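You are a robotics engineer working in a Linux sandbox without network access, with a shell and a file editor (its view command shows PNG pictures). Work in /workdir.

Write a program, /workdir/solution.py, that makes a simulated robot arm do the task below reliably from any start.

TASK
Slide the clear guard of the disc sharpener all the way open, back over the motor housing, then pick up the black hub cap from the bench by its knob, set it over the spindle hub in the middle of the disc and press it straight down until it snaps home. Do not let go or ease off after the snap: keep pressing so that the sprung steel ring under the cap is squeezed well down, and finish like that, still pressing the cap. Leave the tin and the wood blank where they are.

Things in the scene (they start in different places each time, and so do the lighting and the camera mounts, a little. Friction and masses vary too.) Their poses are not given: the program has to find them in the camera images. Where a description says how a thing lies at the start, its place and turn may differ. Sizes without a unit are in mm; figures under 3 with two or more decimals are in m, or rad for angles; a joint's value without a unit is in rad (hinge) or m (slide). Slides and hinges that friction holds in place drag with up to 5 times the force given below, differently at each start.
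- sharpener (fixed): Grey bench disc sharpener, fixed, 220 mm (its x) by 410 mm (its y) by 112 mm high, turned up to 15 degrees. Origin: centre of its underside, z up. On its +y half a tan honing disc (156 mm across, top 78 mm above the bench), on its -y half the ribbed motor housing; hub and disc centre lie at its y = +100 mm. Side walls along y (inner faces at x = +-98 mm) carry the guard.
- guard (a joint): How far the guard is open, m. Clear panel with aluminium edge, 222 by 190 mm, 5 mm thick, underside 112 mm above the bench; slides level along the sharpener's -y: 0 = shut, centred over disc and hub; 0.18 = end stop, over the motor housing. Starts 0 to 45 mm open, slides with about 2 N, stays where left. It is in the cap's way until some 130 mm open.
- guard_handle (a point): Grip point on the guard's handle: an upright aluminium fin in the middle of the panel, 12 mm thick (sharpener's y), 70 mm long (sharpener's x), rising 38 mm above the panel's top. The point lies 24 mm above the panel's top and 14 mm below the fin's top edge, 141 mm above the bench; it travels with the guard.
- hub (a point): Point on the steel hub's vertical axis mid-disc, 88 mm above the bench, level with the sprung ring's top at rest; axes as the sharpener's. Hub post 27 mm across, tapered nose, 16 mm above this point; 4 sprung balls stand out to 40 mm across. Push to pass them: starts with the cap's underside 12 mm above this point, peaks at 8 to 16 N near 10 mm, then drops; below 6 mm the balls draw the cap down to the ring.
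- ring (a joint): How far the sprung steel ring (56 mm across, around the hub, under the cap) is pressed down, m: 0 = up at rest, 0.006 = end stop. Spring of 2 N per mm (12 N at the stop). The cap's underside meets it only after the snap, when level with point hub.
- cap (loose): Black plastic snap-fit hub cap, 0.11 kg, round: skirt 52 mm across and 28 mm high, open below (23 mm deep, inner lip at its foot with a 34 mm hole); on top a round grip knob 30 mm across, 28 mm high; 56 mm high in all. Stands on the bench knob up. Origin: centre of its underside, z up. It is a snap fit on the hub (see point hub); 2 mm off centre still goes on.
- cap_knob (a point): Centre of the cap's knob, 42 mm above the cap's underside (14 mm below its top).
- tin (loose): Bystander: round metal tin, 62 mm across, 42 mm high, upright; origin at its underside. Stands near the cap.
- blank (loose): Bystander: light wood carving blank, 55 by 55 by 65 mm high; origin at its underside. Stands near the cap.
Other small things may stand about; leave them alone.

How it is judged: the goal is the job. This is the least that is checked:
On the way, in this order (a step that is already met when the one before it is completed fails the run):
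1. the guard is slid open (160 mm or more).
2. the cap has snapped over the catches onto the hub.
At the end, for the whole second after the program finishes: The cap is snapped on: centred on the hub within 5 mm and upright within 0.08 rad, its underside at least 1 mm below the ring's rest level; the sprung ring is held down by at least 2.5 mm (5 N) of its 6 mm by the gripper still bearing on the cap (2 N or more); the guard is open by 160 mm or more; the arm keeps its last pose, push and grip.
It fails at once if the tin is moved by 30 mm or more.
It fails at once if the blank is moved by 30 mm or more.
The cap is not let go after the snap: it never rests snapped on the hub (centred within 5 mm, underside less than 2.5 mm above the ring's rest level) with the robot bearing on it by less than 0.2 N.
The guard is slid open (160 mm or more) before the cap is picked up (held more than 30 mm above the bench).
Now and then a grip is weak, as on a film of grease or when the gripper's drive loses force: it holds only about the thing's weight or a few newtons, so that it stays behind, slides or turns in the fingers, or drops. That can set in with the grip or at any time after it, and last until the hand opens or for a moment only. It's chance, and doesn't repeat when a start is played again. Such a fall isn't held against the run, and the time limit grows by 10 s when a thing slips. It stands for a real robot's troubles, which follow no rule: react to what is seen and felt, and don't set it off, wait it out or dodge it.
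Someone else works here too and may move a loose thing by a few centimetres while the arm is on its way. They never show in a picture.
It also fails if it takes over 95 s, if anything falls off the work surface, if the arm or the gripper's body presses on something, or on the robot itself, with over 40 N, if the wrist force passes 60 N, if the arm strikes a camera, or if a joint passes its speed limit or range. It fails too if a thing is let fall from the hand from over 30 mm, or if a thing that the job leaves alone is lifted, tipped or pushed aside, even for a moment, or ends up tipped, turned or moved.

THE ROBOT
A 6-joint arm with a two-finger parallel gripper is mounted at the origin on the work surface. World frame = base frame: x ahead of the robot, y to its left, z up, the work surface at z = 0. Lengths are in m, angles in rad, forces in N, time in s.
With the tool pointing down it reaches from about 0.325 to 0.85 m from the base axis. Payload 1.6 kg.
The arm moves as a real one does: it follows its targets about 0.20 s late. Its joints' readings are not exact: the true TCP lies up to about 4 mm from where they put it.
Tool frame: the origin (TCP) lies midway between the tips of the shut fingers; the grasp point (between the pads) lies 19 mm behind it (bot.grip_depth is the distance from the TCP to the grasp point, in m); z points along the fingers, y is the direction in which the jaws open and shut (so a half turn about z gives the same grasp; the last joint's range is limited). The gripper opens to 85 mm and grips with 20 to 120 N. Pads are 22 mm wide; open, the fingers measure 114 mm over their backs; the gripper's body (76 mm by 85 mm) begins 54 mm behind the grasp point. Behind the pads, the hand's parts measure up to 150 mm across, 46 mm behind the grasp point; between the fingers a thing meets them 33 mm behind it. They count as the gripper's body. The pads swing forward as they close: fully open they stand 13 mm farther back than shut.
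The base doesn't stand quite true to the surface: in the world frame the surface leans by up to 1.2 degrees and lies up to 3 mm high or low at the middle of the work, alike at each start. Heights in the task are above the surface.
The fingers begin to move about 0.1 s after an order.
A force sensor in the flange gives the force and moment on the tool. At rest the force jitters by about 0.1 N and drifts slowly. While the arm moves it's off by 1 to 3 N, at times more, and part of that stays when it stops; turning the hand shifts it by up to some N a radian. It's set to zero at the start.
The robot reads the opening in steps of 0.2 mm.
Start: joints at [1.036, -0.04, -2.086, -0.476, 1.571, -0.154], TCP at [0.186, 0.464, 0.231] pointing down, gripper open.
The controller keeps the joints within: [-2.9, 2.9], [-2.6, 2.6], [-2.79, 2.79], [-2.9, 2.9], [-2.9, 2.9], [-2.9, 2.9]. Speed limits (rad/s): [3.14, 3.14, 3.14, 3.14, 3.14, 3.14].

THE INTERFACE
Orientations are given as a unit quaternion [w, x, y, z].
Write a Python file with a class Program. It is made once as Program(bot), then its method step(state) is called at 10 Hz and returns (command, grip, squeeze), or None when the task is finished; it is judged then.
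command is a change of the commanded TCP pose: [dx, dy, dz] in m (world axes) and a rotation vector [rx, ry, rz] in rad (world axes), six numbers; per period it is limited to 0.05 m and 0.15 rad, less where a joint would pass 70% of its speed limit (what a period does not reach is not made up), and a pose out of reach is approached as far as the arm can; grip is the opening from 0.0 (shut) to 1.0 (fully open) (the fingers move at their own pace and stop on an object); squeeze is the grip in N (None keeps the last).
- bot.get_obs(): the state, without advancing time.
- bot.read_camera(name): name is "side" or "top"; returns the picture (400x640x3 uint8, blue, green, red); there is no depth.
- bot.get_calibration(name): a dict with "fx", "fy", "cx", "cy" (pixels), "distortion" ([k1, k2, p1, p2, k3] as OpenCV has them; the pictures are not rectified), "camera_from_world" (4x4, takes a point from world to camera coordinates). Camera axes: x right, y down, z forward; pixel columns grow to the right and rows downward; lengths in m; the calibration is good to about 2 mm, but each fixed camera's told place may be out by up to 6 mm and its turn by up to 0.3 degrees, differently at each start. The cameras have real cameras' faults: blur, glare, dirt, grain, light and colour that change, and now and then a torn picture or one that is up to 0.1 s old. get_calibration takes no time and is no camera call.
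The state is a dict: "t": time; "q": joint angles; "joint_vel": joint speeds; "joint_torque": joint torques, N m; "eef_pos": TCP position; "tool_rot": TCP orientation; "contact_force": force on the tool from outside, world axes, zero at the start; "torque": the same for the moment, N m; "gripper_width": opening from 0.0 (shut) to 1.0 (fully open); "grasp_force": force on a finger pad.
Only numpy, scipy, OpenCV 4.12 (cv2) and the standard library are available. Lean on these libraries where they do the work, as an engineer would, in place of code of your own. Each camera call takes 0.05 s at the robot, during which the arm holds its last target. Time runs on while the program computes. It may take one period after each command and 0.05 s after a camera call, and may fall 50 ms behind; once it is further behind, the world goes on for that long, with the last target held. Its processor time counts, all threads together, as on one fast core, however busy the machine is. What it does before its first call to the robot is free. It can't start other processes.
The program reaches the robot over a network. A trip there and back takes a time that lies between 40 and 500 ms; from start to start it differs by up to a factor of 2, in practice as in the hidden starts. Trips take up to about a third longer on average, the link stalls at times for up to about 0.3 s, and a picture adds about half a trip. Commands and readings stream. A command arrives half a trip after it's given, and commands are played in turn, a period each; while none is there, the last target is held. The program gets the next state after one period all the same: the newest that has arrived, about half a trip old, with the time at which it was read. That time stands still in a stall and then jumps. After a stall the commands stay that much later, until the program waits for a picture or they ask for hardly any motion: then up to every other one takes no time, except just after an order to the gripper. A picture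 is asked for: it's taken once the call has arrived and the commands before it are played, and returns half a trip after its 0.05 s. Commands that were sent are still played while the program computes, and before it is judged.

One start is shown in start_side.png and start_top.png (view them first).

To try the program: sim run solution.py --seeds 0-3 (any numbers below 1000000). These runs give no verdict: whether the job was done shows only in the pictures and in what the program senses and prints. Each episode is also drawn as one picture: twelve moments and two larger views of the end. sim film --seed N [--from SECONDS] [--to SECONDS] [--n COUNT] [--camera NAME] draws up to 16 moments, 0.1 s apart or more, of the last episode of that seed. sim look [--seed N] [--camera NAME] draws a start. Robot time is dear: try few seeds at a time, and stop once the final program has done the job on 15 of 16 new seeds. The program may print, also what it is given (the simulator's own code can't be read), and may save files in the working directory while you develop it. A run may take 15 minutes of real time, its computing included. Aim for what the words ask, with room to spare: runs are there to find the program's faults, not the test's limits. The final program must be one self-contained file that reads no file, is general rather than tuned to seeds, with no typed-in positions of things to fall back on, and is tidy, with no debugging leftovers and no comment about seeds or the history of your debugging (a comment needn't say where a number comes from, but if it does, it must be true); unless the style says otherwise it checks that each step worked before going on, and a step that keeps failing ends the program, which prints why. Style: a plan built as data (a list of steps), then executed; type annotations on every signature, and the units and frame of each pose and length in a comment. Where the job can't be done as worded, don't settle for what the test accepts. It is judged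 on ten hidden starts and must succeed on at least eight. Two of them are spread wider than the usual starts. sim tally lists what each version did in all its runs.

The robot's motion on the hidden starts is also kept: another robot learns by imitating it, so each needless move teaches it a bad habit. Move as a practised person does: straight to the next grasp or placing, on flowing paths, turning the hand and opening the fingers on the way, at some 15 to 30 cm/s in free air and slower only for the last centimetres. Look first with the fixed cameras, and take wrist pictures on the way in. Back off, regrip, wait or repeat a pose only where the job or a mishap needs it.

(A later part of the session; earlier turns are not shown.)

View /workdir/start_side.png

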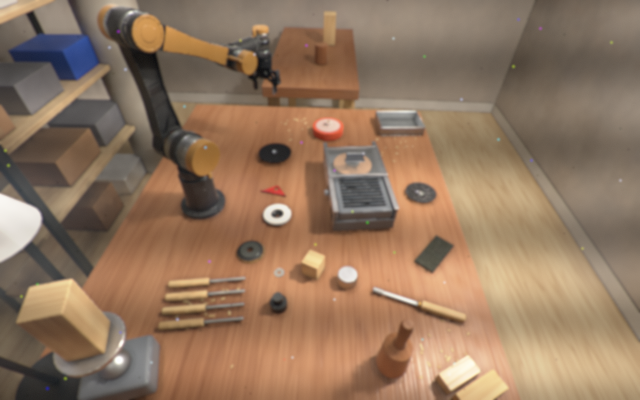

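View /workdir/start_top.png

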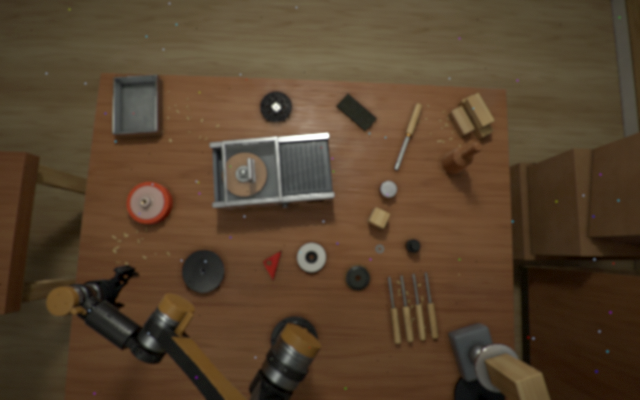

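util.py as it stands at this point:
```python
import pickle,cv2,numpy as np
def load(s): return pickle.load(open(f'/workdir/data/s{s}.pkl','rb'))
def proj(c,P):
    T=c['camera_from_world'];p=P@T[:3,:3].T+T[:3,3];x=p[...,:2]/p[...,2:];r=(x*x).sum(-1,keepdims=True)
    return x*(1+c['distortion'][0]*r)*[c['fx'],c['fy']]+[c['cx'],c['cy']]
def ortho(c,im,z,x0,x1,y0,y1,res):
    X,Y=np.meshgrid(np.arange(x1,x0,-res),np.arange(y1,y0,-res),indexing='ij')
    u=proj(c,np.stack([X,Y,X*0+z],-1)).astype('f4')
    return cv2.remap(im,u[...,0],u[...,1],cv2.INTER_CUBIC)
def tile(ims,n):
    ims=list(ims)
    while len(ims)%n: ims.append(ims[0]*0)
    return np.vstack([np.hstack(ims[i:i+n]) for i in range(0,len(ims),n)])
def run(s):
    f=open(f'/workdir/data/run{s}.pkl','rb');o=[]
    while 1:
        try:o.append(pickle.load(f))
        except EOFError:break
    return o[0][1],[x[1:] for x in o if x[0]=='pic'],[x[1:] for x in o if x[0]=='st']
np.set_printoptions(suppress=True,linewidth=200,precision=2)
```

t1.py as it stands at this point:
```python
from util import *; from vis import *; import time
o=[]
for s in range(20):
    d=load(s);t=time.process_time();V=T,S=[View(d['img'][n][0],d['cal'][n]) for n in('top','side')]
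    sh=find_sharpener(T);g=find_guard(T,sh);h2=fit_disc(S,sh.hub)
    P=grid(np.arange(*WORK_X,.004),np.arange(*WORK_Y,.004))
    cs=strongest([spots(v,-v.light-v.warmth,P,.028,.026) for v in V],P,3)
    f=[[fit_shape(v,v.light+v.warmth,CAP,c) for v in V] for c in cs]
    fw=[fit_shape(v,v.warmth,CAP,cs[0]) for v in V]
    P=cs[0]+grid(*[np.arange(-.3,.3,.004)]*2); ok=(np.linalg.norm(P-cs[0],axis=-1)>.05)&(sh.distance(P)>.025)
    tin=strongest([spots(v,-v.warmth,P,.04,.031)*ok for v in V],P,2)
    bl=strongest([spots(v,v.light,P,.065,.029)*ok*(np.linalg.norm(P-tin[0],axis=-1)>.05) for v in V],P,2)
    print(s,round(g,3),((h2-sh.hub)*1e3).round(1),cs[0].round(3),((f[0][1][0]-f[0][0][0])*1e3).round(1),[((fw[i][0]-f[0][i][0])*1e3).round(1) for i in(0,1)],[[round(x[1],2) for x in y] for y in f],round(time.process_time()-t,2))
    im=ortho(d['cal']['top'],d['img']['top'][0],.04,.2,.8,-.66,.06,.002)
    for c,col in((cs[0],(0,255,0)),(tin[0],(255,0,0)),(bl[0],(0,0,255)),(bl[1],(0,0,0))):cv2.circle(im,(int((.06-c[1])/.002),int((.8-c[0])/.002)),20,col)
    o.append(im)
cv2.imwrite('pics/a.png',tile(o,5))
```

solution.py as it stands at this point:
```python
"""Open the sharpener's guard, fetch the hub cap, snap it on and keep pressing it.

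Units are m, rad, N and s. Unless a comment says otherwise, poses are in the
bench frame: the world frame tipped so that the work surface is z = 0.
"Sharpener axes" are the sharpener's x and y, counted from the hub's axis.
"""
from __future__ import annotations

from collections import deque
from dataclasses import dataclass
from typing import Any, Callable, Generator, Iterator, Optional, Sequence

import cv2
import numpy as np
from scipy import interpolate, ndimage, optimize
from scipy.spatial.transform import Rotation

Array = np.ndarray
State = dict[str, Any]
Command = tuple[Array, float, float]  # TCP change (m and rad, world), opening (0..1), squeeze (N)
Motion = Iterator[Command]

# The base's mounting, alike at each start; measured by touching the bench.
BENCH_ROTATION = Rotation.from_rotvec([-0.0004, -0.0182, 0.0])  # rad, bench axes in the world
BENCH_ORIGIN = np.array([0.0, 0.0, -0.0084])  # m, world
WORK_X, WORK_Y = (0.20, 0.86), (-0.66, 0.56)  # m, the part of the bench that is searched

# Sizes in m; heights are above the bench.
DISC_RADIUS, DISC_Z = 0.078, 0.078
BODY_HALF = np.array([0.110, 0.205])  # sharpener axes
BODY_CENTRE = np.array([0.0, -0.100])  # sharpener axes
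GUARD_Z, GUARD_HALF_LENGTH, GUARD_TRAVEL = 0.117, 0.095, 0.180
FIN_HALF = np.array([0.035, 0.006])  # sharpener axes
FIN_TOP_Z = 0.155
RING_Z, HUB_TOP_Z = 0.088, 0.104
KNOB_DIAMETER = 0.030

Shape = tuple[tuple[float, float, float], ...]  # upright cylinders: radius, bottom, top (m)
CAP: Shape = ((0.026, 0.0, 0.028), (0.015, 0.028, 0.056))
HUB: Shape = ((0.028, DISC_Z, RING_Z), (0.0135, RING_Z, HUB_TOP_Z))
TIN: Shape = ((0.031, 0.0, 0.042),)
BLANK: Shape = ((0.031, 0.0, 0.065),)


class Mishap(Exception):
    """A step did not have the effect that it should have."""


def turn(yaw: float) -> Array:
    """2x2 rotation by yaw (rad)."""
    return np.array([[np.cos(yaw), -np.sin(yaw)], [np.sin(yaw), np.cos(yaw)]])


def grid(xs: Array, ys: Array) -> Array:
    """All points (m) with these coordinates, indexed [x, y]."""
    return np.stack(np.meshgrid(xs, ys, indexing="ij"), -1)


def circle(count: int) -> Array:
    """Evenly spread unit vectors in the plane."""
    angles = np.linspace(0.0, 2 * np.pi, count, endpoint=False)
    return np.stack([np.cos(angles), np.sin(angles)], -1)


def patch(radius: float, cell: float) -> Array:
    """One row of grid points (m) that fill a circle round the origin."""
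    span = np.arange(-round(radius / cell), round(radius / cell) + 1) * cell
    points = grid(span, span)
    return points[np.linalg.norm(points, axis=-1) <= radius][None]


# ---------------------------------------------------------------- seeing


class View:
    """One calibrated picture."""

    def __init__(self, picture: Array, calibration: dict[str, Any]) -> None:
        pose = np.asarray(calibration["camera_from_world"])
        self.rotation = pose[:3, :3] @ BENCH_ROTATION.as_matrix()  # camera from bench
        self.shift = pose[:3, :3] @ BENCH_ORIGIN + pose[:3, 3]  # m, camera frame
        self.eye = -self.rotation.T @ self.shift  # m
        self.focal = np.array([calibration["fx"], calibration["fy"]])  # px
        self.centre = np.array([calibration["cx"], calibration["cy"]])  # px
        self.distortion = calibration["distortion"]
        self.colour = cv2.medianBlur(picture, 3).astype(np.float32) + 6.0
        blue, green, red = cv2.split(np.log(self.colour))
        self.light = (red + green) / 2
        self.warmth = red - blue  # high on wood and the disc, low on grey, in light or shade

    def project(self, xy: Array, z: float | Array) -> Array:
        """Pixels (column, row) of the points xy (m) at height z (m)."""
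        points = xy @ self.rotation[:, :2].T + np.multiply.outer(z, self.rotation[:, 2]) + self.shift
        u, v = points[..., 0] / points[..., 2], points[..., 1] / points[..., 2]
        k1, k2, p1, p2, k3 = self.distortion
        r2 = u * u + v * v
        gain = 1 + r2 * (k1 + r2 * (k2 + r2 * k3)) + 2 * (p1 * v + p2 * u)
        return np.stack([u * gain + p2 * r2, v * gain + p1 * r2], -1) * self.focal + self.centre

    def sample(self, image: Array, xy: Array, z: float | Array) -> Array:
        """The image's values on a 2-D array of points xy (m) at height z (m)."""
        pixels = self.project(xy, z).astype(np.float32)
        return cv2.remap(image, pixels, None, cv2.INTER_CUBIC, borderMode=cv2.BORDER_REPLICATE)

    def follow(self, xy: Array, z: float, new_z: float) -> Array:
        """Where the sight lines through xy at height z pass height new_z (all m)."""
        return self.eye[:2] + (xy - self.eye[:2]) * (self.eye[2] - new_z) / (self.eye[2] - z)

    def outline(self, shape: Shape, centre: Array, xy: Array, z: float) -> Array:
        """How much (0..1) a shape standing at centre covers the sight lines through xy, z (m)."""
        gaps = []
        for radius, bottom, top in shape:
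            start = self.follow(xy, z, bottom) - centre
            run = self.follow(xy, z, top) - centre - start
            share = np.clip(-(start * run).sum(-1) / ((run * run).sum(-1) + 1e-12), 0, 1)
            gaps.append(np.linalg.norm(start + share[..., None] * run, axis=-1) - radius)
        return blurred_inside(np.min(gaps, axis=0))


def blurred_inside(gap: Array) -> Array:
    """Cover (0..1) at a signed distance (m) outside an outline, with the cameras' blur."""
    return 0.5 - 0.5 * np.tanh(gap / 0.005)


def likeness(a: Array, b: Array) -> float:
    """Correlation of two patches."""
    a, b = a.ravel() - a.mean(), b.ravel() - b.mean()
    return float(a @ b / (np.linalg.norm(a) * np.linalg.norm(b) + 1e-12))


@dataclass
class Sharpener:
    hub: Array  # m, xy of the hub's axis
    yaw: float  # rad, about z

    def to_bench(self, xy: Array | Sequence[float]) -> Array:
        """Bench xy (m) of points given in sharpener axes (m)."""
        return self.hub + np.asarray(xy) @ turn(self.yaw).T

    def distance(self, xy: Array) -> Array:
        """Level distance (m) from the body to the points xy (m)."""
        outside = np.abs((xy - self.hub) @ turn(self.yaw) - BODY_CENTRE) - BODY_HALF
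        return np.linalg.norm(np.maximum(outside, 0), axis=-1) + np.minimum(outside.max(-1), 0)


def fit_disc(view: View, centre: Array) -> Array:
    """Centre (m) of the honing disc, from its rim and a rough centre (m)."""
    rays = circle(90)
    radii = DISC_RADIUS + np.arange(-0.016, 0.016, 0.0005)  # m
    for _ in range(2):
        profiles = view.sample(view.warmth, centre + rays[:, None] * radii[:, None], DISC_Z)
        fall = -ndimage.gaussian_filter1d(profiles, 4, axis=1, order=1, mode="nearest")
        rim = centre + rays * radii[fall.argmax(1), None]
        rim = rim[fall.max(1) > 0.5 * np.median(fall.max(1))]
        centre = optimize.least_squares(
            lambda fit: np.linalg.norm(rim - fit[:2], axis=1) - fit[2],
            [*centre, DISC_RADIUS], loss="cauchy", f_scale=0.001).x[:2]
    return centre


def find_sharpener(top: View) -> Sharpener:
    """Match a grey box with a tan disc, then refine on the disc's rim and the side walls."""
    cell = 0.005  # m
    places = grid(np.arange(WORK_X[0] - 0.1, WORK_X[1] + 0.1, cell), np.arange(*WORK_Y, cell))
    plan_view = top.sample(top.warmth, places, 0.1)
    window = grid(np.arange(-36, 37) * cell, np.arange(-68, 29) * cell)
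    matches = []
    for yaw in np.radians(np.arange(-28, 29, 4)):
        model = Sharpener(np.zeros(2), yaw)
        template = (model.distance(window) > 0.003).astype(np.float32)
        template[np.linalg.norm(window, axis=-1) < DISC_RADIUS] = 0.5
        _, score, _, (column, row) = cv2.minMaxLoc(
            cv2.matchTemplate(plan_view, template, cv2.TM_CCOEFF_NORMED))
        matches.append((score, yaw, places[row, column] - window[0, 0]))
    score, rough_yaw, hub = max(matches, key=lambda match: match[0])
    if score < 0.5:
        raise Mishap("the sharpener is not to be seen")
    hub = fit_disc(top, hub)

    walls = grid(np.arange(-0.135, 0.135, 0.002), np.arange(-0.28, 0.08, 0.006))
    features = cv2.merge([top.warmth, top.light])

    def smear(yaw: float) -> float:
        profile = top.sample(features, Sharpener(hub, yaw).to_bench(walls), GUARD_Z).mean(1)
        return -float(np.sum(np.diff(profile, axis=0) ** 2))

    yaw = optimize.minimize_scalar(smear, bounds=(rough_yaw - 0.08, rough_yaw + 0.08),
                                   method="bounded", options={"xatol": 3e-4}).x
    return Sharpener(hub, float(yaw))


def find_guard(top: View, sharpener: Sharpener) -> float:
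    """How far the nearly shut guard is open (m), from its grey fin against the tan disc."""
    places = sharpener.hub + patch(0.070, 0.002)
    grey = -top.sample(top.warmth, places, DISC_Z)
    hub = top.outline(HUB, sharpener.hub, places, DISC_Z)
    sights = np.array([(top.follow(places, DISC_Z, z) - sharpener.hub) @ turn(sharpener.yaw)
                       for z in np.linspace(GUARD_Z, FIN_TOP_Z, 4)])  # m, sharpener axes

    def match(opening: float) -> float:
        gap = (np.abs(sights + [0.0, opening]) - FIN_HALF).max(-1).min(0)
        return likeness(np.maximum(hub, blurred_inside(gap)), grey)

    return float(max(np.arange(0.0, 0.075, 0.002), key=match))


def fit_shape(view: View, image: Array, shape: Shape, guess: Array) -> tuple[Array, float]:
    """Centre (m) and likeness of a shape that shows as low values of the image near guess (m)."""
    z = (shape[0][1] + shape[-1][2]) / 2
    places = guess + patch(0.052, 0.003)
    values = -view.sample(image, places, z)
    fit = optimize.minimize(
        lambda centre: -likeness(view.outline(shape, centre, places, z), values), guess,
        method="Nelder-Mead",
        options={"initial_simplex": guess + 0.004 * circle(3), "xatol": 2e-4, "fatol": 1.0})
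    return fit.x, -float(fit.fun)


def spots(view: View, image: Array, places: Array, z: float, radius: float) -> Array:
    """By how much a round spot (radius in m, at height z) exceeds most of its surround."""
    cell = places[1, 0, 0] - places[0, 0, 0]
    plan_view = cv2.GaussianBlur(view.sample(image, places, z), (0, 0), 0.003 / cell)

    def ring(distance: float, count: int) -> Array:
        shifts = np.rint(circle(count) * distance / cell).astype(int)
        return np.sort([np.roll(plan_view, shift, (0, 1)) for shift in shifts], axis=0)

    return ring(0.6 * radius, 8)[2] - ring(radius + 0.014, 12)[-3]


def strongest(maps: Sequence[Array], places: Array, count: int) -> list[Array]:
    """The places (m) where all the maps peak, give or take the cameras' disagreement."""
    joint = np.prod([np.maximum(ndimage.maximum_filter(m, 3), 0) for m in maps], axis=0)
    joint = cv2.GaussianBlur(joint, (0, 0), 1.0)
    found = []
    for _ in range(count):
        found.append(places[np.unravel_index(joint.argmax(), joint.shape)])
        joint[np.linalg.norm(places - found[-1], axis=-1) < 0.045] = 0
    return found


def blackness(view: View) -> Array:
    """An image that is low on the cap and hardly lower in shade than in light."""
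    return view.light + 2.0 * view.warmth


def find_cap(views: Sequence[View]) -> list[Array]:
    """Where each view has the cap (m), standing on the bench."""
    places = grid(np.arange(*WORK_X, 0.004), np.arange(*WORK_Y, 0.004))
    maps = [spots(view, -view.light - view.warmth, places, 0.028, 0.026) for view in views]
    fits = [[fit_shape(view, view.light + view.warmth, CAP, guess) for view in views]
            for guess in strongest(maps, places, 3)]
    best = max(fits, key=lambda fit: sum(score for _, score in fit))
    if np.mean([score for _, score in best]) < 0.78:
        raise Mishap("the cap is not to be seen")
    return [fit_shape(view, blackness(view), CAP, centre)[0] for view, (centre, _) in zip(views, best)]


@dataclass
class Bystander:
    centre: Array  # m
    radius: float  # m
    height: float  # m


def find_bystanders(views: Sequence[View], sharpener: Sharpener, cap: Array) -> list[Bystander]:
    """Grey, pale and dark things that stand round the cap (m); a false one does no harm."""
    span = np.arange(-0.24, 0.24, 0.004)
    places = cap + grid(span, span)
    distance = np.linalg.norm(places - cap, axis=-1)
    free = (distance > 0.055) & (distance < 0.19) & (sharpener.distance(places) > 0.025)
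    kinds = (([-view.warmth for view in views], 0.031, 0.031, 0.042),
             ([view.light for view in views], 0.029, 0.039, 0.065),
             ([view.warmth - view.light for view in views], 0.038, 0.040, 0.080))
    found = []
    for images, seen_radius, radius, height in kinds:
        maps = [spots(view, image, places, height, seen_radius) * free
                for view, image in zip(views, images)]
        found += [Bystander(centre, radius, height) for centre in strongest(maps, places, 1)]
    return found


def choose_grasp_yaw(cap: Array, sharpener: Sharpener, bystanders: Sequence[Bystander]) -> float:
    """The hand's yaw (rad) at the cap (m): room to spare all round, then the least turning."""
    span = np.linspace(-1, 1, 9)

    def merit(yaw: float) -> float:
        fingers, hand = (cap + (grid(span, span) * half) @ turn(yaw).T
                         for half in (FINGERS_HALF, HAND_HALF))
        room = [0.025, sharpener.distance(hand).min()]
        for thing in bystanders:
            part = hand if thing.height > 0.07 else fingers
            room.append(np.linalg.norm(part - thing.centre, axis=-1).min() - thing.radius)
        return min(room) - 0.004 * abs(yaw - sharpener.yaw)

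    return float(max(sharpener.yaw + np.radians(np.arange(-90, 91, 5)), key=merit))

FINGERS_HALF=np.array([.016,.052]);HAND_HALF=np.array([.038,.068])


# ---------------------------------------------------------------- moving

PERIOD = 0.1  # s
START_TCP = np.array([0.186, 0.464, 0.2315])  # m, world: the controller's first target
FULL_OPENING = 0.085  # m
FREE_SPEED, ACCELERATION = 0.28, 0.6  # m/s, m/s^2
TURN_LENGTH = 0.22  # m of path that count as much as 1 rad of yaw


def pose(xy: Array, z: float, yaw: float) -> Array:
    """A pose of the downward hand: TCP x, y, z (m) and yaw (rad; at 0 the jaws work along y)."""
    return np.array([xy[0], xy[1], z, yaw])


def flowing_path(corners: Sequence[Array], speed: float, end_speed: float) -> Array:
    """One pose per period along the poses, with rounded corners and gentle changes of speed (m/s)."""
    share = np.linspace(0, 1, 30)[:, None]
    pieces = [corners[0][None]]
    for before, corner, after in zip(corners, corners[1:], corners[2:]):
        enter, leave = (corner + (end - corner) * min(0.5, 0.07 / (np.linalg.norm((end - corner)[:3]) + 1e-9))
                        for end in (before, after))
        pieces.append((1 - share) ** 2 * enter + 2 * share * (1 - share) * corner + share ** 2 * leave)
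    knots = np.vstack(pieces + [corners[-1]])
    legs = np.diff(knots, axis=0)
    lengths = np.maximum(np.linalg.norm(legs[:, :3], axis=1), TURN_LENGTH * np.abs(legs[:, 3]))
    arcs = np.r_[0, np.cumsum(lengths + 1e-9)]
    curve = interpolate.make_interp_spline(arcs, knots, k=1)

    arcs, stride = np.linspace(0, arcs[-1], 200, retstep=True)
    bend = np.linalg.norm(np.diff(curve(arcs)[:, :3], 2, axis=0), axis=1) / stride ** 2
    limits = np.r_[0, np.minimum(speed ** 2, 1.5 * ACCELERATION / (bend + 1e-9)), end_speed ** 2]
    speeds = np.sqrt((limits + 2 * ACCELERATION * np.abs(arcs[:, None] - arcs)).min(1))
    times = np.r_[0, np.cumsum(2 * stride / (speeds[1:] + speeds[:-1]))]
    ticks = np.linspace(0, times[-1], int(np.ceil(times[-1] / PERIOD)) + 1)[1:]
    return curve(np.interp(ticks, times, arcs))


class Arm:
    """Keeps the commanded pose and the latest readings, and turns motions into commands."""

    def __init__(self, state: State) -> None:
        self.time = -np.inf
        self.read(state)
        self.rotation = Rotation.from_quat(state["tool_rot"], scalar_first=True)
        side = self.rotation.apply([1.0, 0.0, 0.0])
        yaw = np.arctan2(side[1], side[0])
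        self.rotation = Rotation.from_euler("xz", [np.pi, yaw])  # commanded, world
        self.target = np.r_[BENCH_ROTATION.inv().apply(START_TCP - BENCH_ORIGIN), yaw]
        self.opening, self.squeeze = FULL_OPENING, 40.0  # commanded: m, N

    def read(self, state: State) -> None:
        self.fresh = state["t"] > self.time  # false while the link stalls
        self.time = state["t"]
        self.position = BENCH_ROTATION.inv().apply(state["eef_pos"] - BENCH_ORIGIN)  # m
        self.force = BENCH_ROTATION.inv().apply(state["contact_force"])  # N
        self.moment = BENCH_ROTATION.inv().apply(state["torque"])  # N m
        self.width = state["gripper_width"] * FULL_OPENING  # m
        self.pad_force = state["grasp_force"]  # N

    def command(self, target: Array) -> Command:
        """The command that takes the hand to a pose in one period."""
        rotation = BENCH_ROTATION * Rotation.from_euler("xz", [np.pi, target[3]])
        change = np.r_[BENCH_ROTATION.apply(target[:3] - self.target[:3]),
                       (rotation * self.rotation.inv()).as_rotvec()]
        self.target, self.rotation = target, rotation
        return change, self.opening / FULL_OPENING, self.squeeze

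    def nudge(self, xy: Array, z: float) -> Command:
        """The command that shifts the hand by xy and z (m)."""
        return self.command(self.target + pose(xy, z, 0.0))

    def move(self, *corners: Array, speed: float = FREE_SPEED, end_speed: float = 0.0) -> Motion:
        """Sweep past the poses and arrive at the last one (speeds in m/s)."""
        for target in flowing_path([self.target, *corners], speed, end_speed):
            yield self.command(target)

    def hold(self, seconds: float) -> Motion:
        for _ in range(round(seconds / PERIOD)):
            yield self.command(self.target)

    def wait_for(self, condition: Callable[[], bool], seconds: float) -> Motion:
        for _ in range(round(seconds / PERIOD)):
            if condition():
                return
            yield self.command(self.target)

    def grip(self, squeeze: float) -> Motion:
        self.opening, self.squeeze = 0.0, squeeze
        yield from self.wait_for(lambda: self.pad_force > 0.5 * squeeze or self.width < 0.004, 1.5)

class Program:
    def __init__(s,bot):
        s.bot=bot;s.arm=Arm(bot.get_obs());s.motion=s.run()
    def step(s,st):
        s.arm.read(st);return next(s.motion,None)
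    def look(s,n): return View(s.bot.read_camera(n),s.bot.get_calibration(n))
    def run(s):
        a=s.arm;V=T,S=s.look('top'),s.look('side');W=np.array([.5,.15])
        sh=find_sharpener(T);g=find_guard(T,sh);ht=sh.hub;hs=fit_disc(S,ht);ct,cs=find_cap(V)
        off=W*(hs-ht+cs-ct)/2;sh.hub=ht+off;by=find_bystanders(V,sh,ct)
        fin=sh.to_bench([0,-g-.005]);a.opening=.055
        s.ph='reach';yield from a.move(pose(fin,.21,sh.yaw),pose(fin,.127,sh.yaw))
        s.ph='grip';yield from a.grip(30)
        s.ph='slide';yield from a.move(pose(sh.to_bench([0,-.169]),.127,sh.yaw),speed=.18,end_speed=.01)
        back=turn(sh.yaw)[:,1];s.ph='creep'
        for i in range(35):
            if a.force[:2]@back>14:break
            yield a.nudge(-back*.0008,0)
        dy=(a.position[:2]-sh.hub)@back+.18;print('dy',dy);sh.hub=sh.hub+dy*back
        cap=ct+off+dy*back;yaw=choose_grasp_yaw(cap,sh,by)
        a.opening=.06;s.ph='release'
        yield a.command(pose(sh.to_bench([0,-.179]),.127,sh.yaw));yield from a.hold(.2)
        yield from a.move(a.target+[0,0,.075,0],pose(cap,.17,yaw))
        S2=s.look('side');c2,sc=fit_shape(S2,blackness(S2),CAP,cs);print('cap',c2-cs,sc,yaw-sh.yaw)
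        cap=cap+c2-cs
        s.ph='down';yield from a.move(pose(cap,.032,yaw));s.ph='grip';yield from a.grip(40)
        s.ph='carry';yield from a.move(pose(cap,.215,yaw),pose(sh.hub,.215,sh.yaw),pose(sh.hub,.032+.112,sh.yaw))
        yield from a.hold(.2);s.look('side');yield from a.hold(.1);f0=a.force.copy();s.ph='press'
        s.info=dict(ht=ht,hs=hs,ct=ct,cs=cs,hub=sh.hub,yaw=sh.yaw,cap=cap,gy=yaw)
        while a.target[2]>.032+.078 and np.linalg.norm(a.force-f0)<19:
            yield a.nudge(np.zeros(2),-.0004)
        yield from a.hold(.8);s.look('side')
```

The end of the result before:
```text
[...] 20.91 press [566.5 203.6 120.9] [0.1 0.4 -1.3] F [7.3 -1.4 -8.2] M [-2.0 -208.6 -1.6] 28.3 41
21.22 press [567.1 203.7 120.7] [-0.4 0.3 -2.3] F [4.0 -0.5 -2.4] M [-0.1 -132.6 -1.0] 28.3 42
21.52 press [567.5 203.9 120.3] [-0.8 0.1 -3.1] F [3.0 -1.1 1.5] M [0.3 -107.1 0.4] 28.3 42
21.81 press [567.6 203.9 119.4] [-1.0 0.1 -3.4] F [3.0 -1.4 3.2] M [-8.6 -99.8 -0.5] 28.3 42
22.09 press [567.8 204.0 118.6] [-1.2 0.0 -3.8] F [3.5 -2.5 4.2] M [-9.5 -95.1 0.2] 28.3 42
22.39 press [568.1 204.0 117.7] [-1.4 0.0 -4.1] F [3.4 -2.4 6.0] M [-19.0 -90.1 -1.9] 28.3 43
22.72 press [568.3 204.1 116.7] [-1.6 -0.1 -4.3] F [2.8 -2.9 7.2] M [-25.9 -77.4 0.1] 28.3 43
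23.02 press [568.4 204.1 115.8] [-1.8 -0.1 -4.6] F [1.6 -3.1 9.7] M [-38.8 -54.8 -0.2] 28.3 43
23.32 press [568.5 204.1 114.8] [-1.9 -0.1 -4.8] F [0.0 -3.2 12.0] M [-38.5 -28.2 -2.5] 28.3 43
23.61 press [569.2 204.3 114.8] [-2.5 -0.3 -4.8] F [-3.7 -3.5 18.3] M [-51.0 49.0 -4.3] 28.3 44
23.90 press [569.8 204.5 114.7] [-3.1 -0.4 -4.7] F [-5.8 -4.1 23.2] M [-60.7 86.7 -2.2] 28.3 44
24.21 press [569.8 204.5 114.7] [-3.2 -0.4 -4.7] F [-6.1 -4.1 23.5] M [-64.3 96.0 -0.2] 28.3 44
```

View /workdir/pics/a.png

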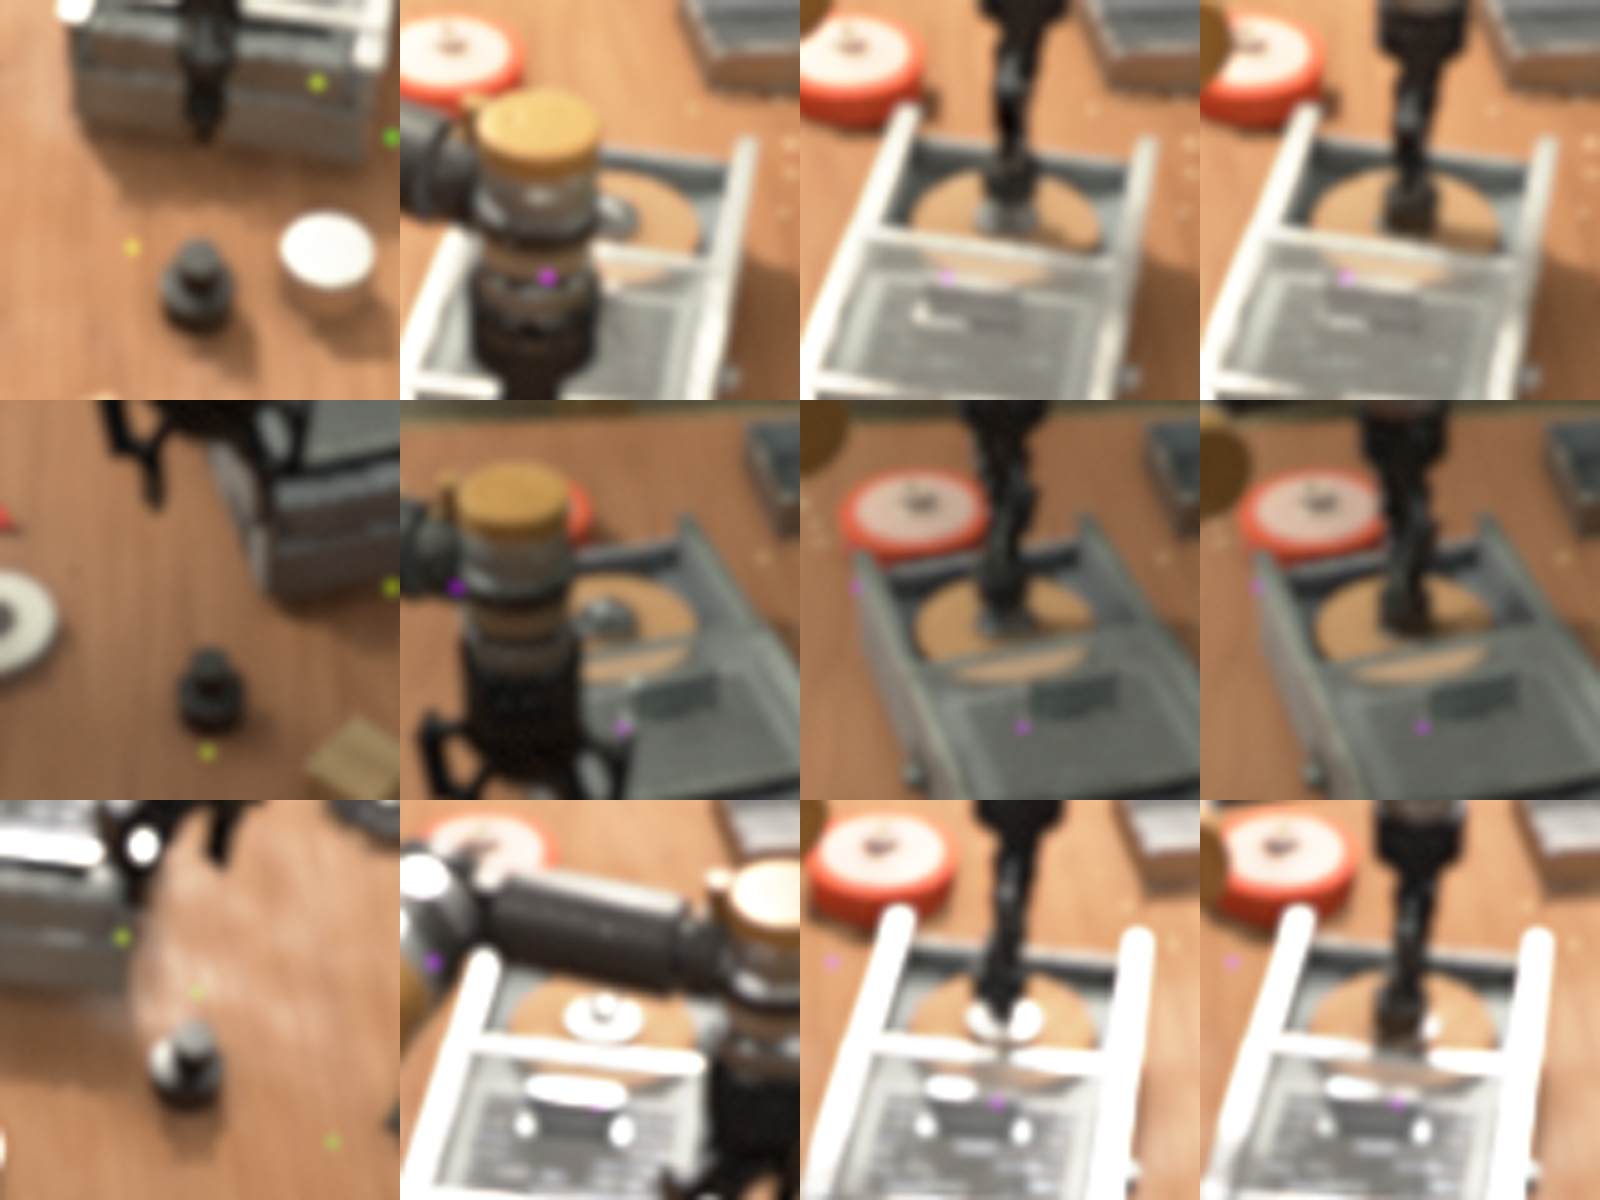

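```bash
cd /workdir; python3 - <<'E'
s=open('scene.py').read()
a=s.index('def blackness');b=s.index('@dataclass')
s=s[:a]+'''@dataclass
class Sighting:
    centre: Array  # m, as one camera has it
    score: float  # likeness to the cap's outline


def sight_cap(views: Sequence[View], places: Array, floor: float) -> list[Sighting]:
    """The best match in each view for the cap standing at height floor among the places (m)."""
    shape = tuple((radius, bottom + floor, top + floor) for radius, bottom, top in CAP)
    images = [view.light + 1.5 * view.warmth for view in views]  # low on black, less so in shade
    maps = [spots(view, -image, places, floor + SKIRT_HEIGHT, SKIRT_RADIUS)
            for view, image in zip(views, images)]
    candidates = [[Sighting(*fit_shape(view, image, shape, guess)) for view, image in zip(views, images)]
                  for guess in strongest(maps, places, 3)]
    return max(candidates, key=lambda sightings: sum(seen.score for seen in sightings))


def held_cap_offset(side: View, hub: Array, underside: float) -> Array:
    """How far (m) the held cap hangs beside the hub, across the side camera's line of sight.

    hub is where that camera has the hub (m); underside is the height of the cap's rim (m).
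    """
    across = turn(np.pi / 2) @ (hub - side.eye[:2])
    across /= np.linalg.norm(across)
    offsets = np.arange(-0.05, 0.05, 0.00025)  # m
    heights = underside + np.linspace(0.004, 0.024, 6)[:, None]  # m
    line = (hub + offsets[:, None] * across)[None]
    profile = side.sample(side.colour, line, heights)[..., 2].mean(0)
    slope = ndimage.gaussian_filter1d(profile, 10, order=1, mode="nearest")
    edges = [offsets[np.argmax(sign * slope * (np.abs(offsets - sign * SKIRT_RADIUS) < 0.016))]
             for sign in (-1, 1)]
    if abs(edges[1] - edges[0] - 2 * SKIRT_RADIUS) > 0.010:
        return np.zeros(2)  # the skirt is not clear in this picture: touch has to decide
    return across * (np.mean(edges) - (fit_disc(side, hub) - hub) @ across)


'''+s[b:]
s=s[:s.index('\nFINGERS_HALF=')]
s=s.replace('''def choose_grasp_yaw(cap: Array, sharpener: Sharpener, bystanders: Sequence[Bystander]) -> float:''','''def choose_grasp_yaw(cap: Array, sharpener: Sharpener, bystanders: Sequence[Bystander],
                     present_yaw: float) -> float:''').replace("abs(yaw - sharpener.yaw)","abs(yaw - present_yaw)")
open('scene.py','w').write(s)
s=open('vis.py').read()
s=s.replace("KNOB_DIAMETER = 0.030\n","""SKIRT_RADIUS, SKIRT_HEIGHT, KNOB_RADIUS, CAP_HEIGHT = 0.026, 0.028, 0.015, 0.056
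FINGERS_HALF = np.array([0.016, 0.052])  # tool x and y: the fingers' footprint, open for the knob
HAND_HALF = np.array([0.038, 0.068])  # the same for the whole hand
""").replace("((0.026, 0.0, 0.028), (0.015, 0.028, 0.056))","((SKIRT_RADIUS, 0.0, SKIRT_HEIGHT), (KNOB_RADIUS, SKIRT_HEIGHT, CAP_HEIGHT))")
s=s.replace("TIN: Shape = ((0.031, 0.0, 0.042),)\nBLANK: Shape = ((0.031, 0.0, 0.065),)\n","").replace("Generator, ","")
s=s.replace('''should have."""
''','''should have."""


class CapLost(Mishap):
    """The cap is not in the fingers."""
''')
open('vis.py','w').write(s)
s=open('mot.py').read()
s=s[:s.index('class Arm')]+'''class Arm:
    """Keeps the commanded pose and the latest readings, and turns motions into commands."""

    def __init__(self, state: State) -> None:
        tool_x = Rotation.from_quat(state["tool_rot"], scalar_first=True).apply([1.0, 0.0, 0.0])
        yaw = np.arctan2(tool_x[1], tool_x[0])
        self.rotation = Rotation.from_euler("xz", [np.pi, yaw])  # commanded, world
        self.target = np.r_[BENCH_ROTATION.inv().apply(START_TCP - BENCH_ORIGIN), yaw]  # a pose
        self.opening, self.squeeze = FULL_OPENING, 40.0  # commanded: m, N
        self.wrenches: deque[Array] = deque(maxlen=3)  # force (N) and moment (N m)
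        self.zero = np.zeros((2, 3))
        self.time = -np.inf
        self.read(state)

    def read(self, state: State) -> None:
        self.fresh = state["t"] > self.time  # false while the link stalls
        self.time = state["t"]
        self.position = BENCH_ROTATION.inv().apply(state["eef_pos"] - BENCH_ORIGIN)  # m
        self.wrenches.append(BENCH_ROTATION.inv().apply([state["contact_force"], state["torque"]]))
        self.force, self.moment = self.wrenches[-1] - self.zero
        self.width = state["gripper_width"] * FULL_OPENING  # m
        self.pad_force = state["grasp_force"]  # N

    def tare(self) -> None:
        """Take the present force and moment as zero."""
        self.zero = np.mean(self.wrenches, axis=0)
        self.force, self.moment = self.wrenches[-1] - self.zero

    def command(self, target: Array) -> Command:
        """The command that takes the hand to a pose in one period."""
        rotation = BENCH_ROTATION * Rotation.from_euler("xz", [np.pi, target[3]])
        change = np.r_[BENCH_ROTATION.apply(target[:3] - self.target[:3]),
                       (rotation * self.rotation.inv()).as_rotvec()]
        self.target, self.rotation = target, rotation
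        return change, self.opening / FULL_OPENING, self.squeeze

    def at_height(self, z: float) -> Array:
        """The commanded pose, moved to height z (m)."""
        return pose(self.target, z, self.target[3])

    def lower(self, distance: float) -> Command:
        """The command that lowers the hand by distance (m)."""
        return self.command(self.at_height(self.target[2] - distance))

    def move(self, *corners: Array, speed: float = FREE_SPEED, end_speed: float = 0.0) -> Motion:
        """Sweep past the poses and arrive at the last one (speeds in m/s)."""
        for target in flowing_path([self.target, *corners], speed, end_speed):
            yield self.command(target)

    def hold(self, seconds: float, until: Callable[[], bool] = lambda: False) -> Motion:
        for _ in range(round(seconds / PERIOD)):
            if until():
                return
            yield self.command(self.target)
'''
open('mot.py','w').write(s)
E
cat > prog.py <<'E'


# ---------------------------------------------------------------- the job

# TCP heights in m.
OVER_FIN_Z = 0.200  # empty hand, clear of the sharpener
PUSH_Z = 0.128  # pads beside the fin
CARRY_Z = 0.215  # cap clear of the fin
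LOOK_HEIGHT = 0.130  # above the cap's underside: the side camera still sees all of the cap
GRASP_HEIGHT = 0.030  # above the cap's underside: fingertips just over the skirt
HOVER_Z = HUB_TOP_Z + 0.006 + GRASP_HEIGHT

APPROACH_OPENING = 0.060  # m
SENSOR_TO_RIM = 0.225  # m along the tool, from the force sensor to the held cap's rim
SIDE_WEIGHT = np.array([0.5, 0.15])  # the side camera's share in x and y; the top one has the rest
STOP_MARGIN = 0.012  # m, how far the cameras may be out about the guard's end stop
SLIDE_SPEED, STOP_SPEED, SNAP_SPEED, SEAT_SPEED = 0.18, 0.012, 0.008, 0.025  # m/s
JAM_FORCE = 21.0  # N, more than the catches ever take
PRESS_FORCE = 15.0  # N, a little more than the ring takes at its end stop
MAX_FAILURES = 4  # of any one step


@dataclass
class Step:
    name: str
    run: Callable[[], Motion]
    retry_from: str  # the step at which the plan resumes if this one fails


class Program:
    hub_in_side: Array  # m, the hub as the side camera has it
    camera_fix: Array  # m, from where the top camera has a thing to where the arm finds it
    side_bias: Array  # m, from where the top camera has the cap to where the side one has it
    sharpener: Sharpener  # where the arm finds it
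    guard: float  # m open
    cap: Array  # m, where the arm finds it
    cap_floor: float  # m, height of what the cap stands on
    cap_in_side: Sighting
    bystanders: list[Bystander]

    def __init__(self, bot: Any) -> None:
        self.bot = bot
        self.arm = Arm(bot.get_obs())
        self.pulled = False  # whether the catches have been felt to draw the cap down
        self.motion = self.execute([
            Step("survey", self.survey, retry_from="survey"),
            Step("open guard", self.open_guard, retry_from="open guard"),
            Step("reach cap", self.reach_cap, retry_from="reach cap"),
            Step("grasp cap", self.grasp_cap, retry_from="reach cap"),
            Step("carry cap", self.carry_cap, retry_from="reach cap"),
            Step("centre cap", self.centre_cap, retry_from="centre cap"),
            Step("snap cap", self.snap_cap, retry_from="snap cap"),
            Step("squeeze ring", self.squeeze_ring, retry_from="snap cap"),
        ])

    def step(self, state: State) -> Optional[Command]:
        self.arm.read(state)
        return next(self.motion, None)

    def execute(self, plan: Sequence[Step]) -> Motion:
        """Run the steps in turn; go back after a mishap, and give up on one that keeps failing."""
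        names = [step.name for step in plan]
        failures = dict.fromkeys(names, 0)
        index = 0
        while index < len(plan):
            step = plan[index]
            try:
                yield from step.run()
                index += 1
            except Mishap as mishap:
                failures[step.name] += 1
                print(f"{self.arm.time:.1f} s, {step.name}: {mishap}")
                if failures[step.name] >= MAX_FAILURES:
                    print(f"Giving up: '{step.name}' keeps failing.")
                    return
                index = names.index("reach cap" if isinstance(mishap, CapLost) else step.retry_from)
        print(f"Done: the cap is snapped on and pressed with {self.arm.force[2]:.0f} N.")

    def look(self, camera: str) -> View:
        return View(self.bot.read_camera(camera), self.bot.get_calibration(camera))

    def survey(self) -> Motion:
        """Find the sharpener, its guard, the cap and the cap's neighbours."""
        top, side = self.look("top"), self.look("side")
        seen = find_sharpener(top)
        self.guard = find_guard(top, seen)
        self.hub_in_side = fit_disc(side, seen.hub)
        self.side_bias = self.hub_in_side - seen.hub
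        if np.any(np.abs(self.side_bias) > [0.025, 0.040]):
            raise Mishap("the cameras disagree about the disc")
        self.camera_fix = SIDE_WEIGHT * self.side_bias
        self.sharpener = Sharpener(seen.hub + self.camera_fix, seen.yaw)
        self.locate_cap(top, side, floors=[0.0])
        yield from ()

    def locate_cap(self, top: View, side: View, floors: Sequence[float]) -> None:
        """Find the cap, standing at one of these heights (m), with both cameras."""
        bench = grid(np.arange(*WORK_X, 0.004), np.arange(*WORK_Y, 0.004))
        body = square(self.sharpener.to_bench(BODY_CENTRE), 0.26)
        candidates = []
        for floor in floors:
            in_top, in_side = sight_cap([top, side], body if floor else bench, floor)
            mismatch = np.linalg.norm(in_side.centre - in_top.centre - self.side_bias)
            candidates.append(((2 * in_top.score + in_side.score) / 3, mismatch, floor, in_top, in_side))
        score, mismatch, floor, in_top, in_side = max(candidates, key=lambda c: c[0] - 2 * c[1])
        if score < 0.8:
            raise Mishap("no upright cap is to be seen")
        self.cap, self.cap_floor, self.cap_in_side = in_top.centre + self.camera_fix, floor, in_side
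        if in_side.score > 0.85 and mismatch < 0.015:
            self.cap += SIDE_WEIGHT * (in_side.centre - in_top.centre - self.side_bias)
        self.bystanders = find_bystanders([top, side], self.sharpener, self.cap)

    def open_guard(self) -> Motion:
        """Straddle the fin and push it with one pad until the end stop is felt."""
        arm, sharpener = self.arm, self.sharpener
        back = turn(sharpener.yaw)[:, 1]  # the direction in which the guard shuts
        slack = APPROACH_OPENING / 2 - FIN_HALF[1]  # m by which the TCP leads the pushed fin

        def at(travel: float, z: float) -> Array:
            return pose(sharpener.to_bench([0.0, -travel]), z, sharpener.yaw)

        arm.opening, arm.squeeze = APPROACH_OPENING, 100.0
        yield from arm.move(at(self.guard, CARRY_Z), at(self.guard, PUSH_Z))
        arm.tare()
        travel = GUARD_TRAVEL + slack - STOP_MARGIN
        yield from arm.move(at(travel, PUSH_Z), speed=SLIDE_SPEED, end_speed=STOP_SPEED)
        drags = [arm.force[:2] @ back]  # N
        while drags[-1] < min(np.median(drags) + 5.0, 16.0) and travel < GUARD_TRAVEL + slack + 0.028:
            travel += STOP_SPEED * PERIOD * arm.fresh
            yield arm.command(at(travel, PUSH_Z))
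            drags.append(arm.force[:2] @ back)
        reached = (sharpener.hub - arm.position[:2]) @ back
        self.guard = reached - (arm.width / 2 - FIN_HALF[1])
        yield arm.command(at(reached - 0.005, PUSH_Z))
        if abs(self.guard - GUARD_TRAVEL) > 0.018:
            yield from arm.move(arm.at_height(CARRY_Z))
            yield from self.stand_clear()
            self.guard = find_guard(self.look("top"), Sharpener(sharpener.hub - self.camera_fix, sharpener.yaw))
            raise Mishap("the guard did not meet its end stop")
        # The end stop tells where the hub lies along the slide better than the cameras do.
        correction = (GUARD_TRAVEL + FINGER_GIVE - self.guard) * back
        sharpener.hub += correction
        self.camera_fix += correction
        self.cap += correction

    def stand_clear(self) -> Motion:
        """Take the arm out of both cameras' view of the work, past the sharpener's far end."""
        beside = self.sharpener.to_bench([-0.15, 0.17])
        yield from self.arm.move(self.arm.at_height(CARRY_Z), pose(beside, CARRY_Z, self.sharpener.yaw))
        yield from self.arm.hold(0.2)

    def grasp_yaw(self) -> float:
        """The hand's yaw (rad) for taking the cap where it stands now."""
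        if self.cap_floor:
            return self.sharpener.yaw
        return choose_grasp_yaw(self.cap, self.sharpener, self.bystanders, self.arm.target[3])

    def reach_cap(self) -> Motion:
        """Bring the open hand over the cap and see whether it still stands there."""
        arm = self.arm
        arm.opening = APPROACH_OPENING
        over = pose(self.cap, self.cap_floor + LOOK_HEIGHT, self.grasp_yaw())
        if np.linalg.norm(arm.target[:2] - self.cap) > 0.03:
            z = max(OVER_FIN_Z, over[2], arm.target[2])
            yield from arm.move(arm.at_height(z), pose(over, z, over[3]), over)
        else:
            yield from arm.move(over)
        side = self.look("side")
        before = self.cap_in_side
        now, = sight_cap([side], square(before.centre, 0.12), self.cap_floor)
        if np.linalg.norm(now.centre - before.centre) < 0.006:
            return
        if now.score > 0.82:
            self.cap, self.cap_in_side = now.centre - self.side_bias + self.camera_fix, now
            return
        yield from self.stand_clear()
        self.locate_cap(self.look("top"), self.look("side"), floors=[0.0, DISC_Z, GUARD_Z])
        raise Mishap("the cap had gone from its place")

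    def grasp_cap(self) -> Motion:
        """Come down round the knob and close on it."""
        arm, yaw = self.arm, self.grasp_yaw()
        yield from arm.move(pose(self.cap, self.cap_floor + LOOK_HEIGHT - 0.025, yaw),
                            pose(self.cap, self.cap_floor + GRASP_HEIGHT, yaw))
        yield from arm.hold(0.1)
        arm.opening, arm.squeeze = 0.0, 40.0
        yield from arm.hold(1.2, until=lambda: arm.pad_force > 15.0 or arm.width < KNOB_RADIUS)
        if abs(arm.width - 2 * KNOB_RADIUS) > 0.005:
            arm.opening = APPROACH_OPENING
            yield from arm.hold(0.3)
            raise CapLost("the fingers did not close on the knob")

    def check_grip(self) -> None:
        if self.arm.width < 1.5 * KNOB_RADIUS:
            raise CapLost("the cap slipped from the fingers")

    def carry_cap(self) -> Motion:
        """Lift the cap over the open guard and down to just above the hub."""
        arm, hub, yaw = self.arm, self.sharpener.hub, self.sharpener.yaw
        for command in arm.move(arm.at_height(CARRY_Z), pose(hub, CARRY_Z, yaw), pose(hub, HOVER_Z, yaw)):
            yield command
            self.check_grip()

    def centre_cap(self) -> Motion:
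        """Correct for where the cap sits in the fingers, as the side camera shows it."""
        arm = self.arm
        yield from arm.hold(0.2)
        self.check_grip()
        offset = held_cap_offset(self.look("side"), self.hub_in_side, HOVER_Z - GRASP_HEIGHT)
        yield from arm.move(arm.target - pose(offset, 0.0, 0.0))
        arm.tare()
        self.pulled = False

    def snap_cap(self) -> Motion:
        """Press straight down until the catches give way, and follow the cap on to the ring."""
        arm = self.arm
        peak = 0.0  # N
        while arm.force[2] > (1.0 if peak > 5.0 else -3.0) and not self.cap_is_down():
            yield arm.lower(SNAP_SPEED * PERIOD * arm.fresh)
            self.check_grip()
            peak = max(peak, arm.force[2])
            on_nose = arm.force[2] > 6.0 and arm.position[2] - GRASP_HEIGHT > HUB_TOP_Z - 0.0015
            if arm.force[2] > JAM_FORCE or (on_nose and np.linalg.norm(self.bearing_point()) > 0.010):
                yield from self.sidestep()
                raise Mishap("the cap sat on the hub off centre")
        ring_squeezed = arm.position[2] - 0.010
        if not self.cap_is_down():
            while arm.target[2] > ring_squeezed + 1e-6 and arm.force[2] < PRESS_FORCE:
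                yield arm.lower(min(SEAT_SPEED * PERIOD, arm.target[2] - ring_squeezed))
                self.pulled |= arm.force[2] < -3.0

    def cap_is_down(self) -> bool:
        """Whether the hand is so low that the cap must be past the catches, however it is held."""
        return self.arm.position[2] < RING_Z + SKIRT_HEIGHT + 0.002

    def bearing_point(self) -> Array:
        """Where the hub bears on the cap's rim, from the tool's axis (m, bench axes)."""
        force, moment = self.arm.force, self.arm.moment
        return (np.array([-moment[1], moment[0]]) - SENSOR_TO_RIM * force[:2]) / force[2]

    def sidestep(self) -> Motion:
        """Lift the cap off the hub's nose and shift it towards the side that touched."""
        arm = self.arm
        towards = self.bearing_point()
        clear = arm.position[2] + 0.004
        yield arm.command(arm.at_height(clear))
        yield from arm.move(arm.target + pose(0.004 * towards / np.linalg.norm(towards), 0.0, 0.0))
        yield from arm.hold(1.0, until=lambda: arm.force[2] < 2.0)

    def squeeze_ring(self) -> Motion:
        """Build up the push, never easing off, until the ring is down and stays down."""
        arm = self.arm
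        steady = 0
        for _ in range(60):
            self.pulled |= arm.force[2] < -3.0
            lead = arm.position[2] - arm.target[2]  # m commanded but not yet made
            lacking = PRESS_FORCE - arm.force[2]
            yield arm.lower(np.clip(min(5e-5 * lacking, 0.0055 - lead), 0.0, 0.0006) * arm.fresh)
            steady = steady + arm.fresh if arm.force[2] > PRESS_FORCE - 1.5 else 0
            if steady >= 4:
                if self.pulled or self.cap_is_down():
                    return
                raise Mishap("the cap is not past the catches")
        raise Mishap("the ring does not push back")
FINGER_GIVE=0.0
E
python3 - <<'E'
s=open('/workdir/vis.py').read()
s=s.replace('''def circle(''','''def square(centre: Array, reach: float) -> Array:
    """A search grid that extends by reach to each side of centre (m)."""
    span = np.arange(-reach, reach, 0.004)
    return centre + grid(span, span)


def circle(''')
open('/workdir/vis.py','w').write(s)
s=open('/workdir/scene.py').read()
s=s.replace('''    span = np.arange(-0.24, 0.24, 0.004)
    places = cap + grid(span, span)
''','''    places = square(cap, 0.24)
''')
open('/workdir/scene.py','w').write(s)
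E
cat vis.py scene.py mot.py prog.py > solution.py; python3 - <<'E'
from util import *;from solution import *
for s in range(3):
    c,p,L=run(s);I=L[-1][3]['info'];v=View(p[3][1],c['side'])
    print(held_cap_offset(v,I['hs'],.112)*1e3,(fit_disc(v,I['hs'])-I['hs'])*1e3,held_cap_offset(View(p[4][1],c['side']),I['hs'],.082)*1e3,I['hub']*1e3)
o=[]
class B:
    def __init__(s,d):s.d=d
    def get_obs(s):return s.d['obs']
    def get_calibration(s,n):return s.d['cal'][n]
    def read_camera(s,n):return s.d['img'][n][0]
for s in range(20):
    d=load(s);P=Program(B(d));list(P.survey());P.arm.target[3]=P.sharpener.yaw;y=P.grasp_yaw()
    im=ortho(d['cal']['top'],d['img']['top'][0],.04,.2,.8,-.66,.06,.002);px=lambda c:(int((.06-c[1])/.002),int((.8-c[0])/.002))
    for b,col in zip(P.bystanders,((255,0,0),(0,0,255),(0,0,0))):cv2.circle(im,px(b.centre),int(b.radius/.002),col)
    cv2.polylines(im,[np.array([px(P.cap+turn(y)@(FINGERS_HALF*k)) for k in((1,1),(1,-1),(-1,-1),(-1,1))])],True,(0,255,0));o.append(im)
cv2.imwrite('pics/a.png',tile(o,5))
E
```

View /workdir/pics/a.png

```text
[ 1.77 -0.2 ] [1.36 4.45] [ 4.74 -0.54] [595.98 200.66]
[0. 0.] [0.9  2.38] [ 1.8  -0.12] [536.82 282.21]
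[0. 0.] [2.07 0.88] [-2.94  0.28] [566.65 204.04]
```

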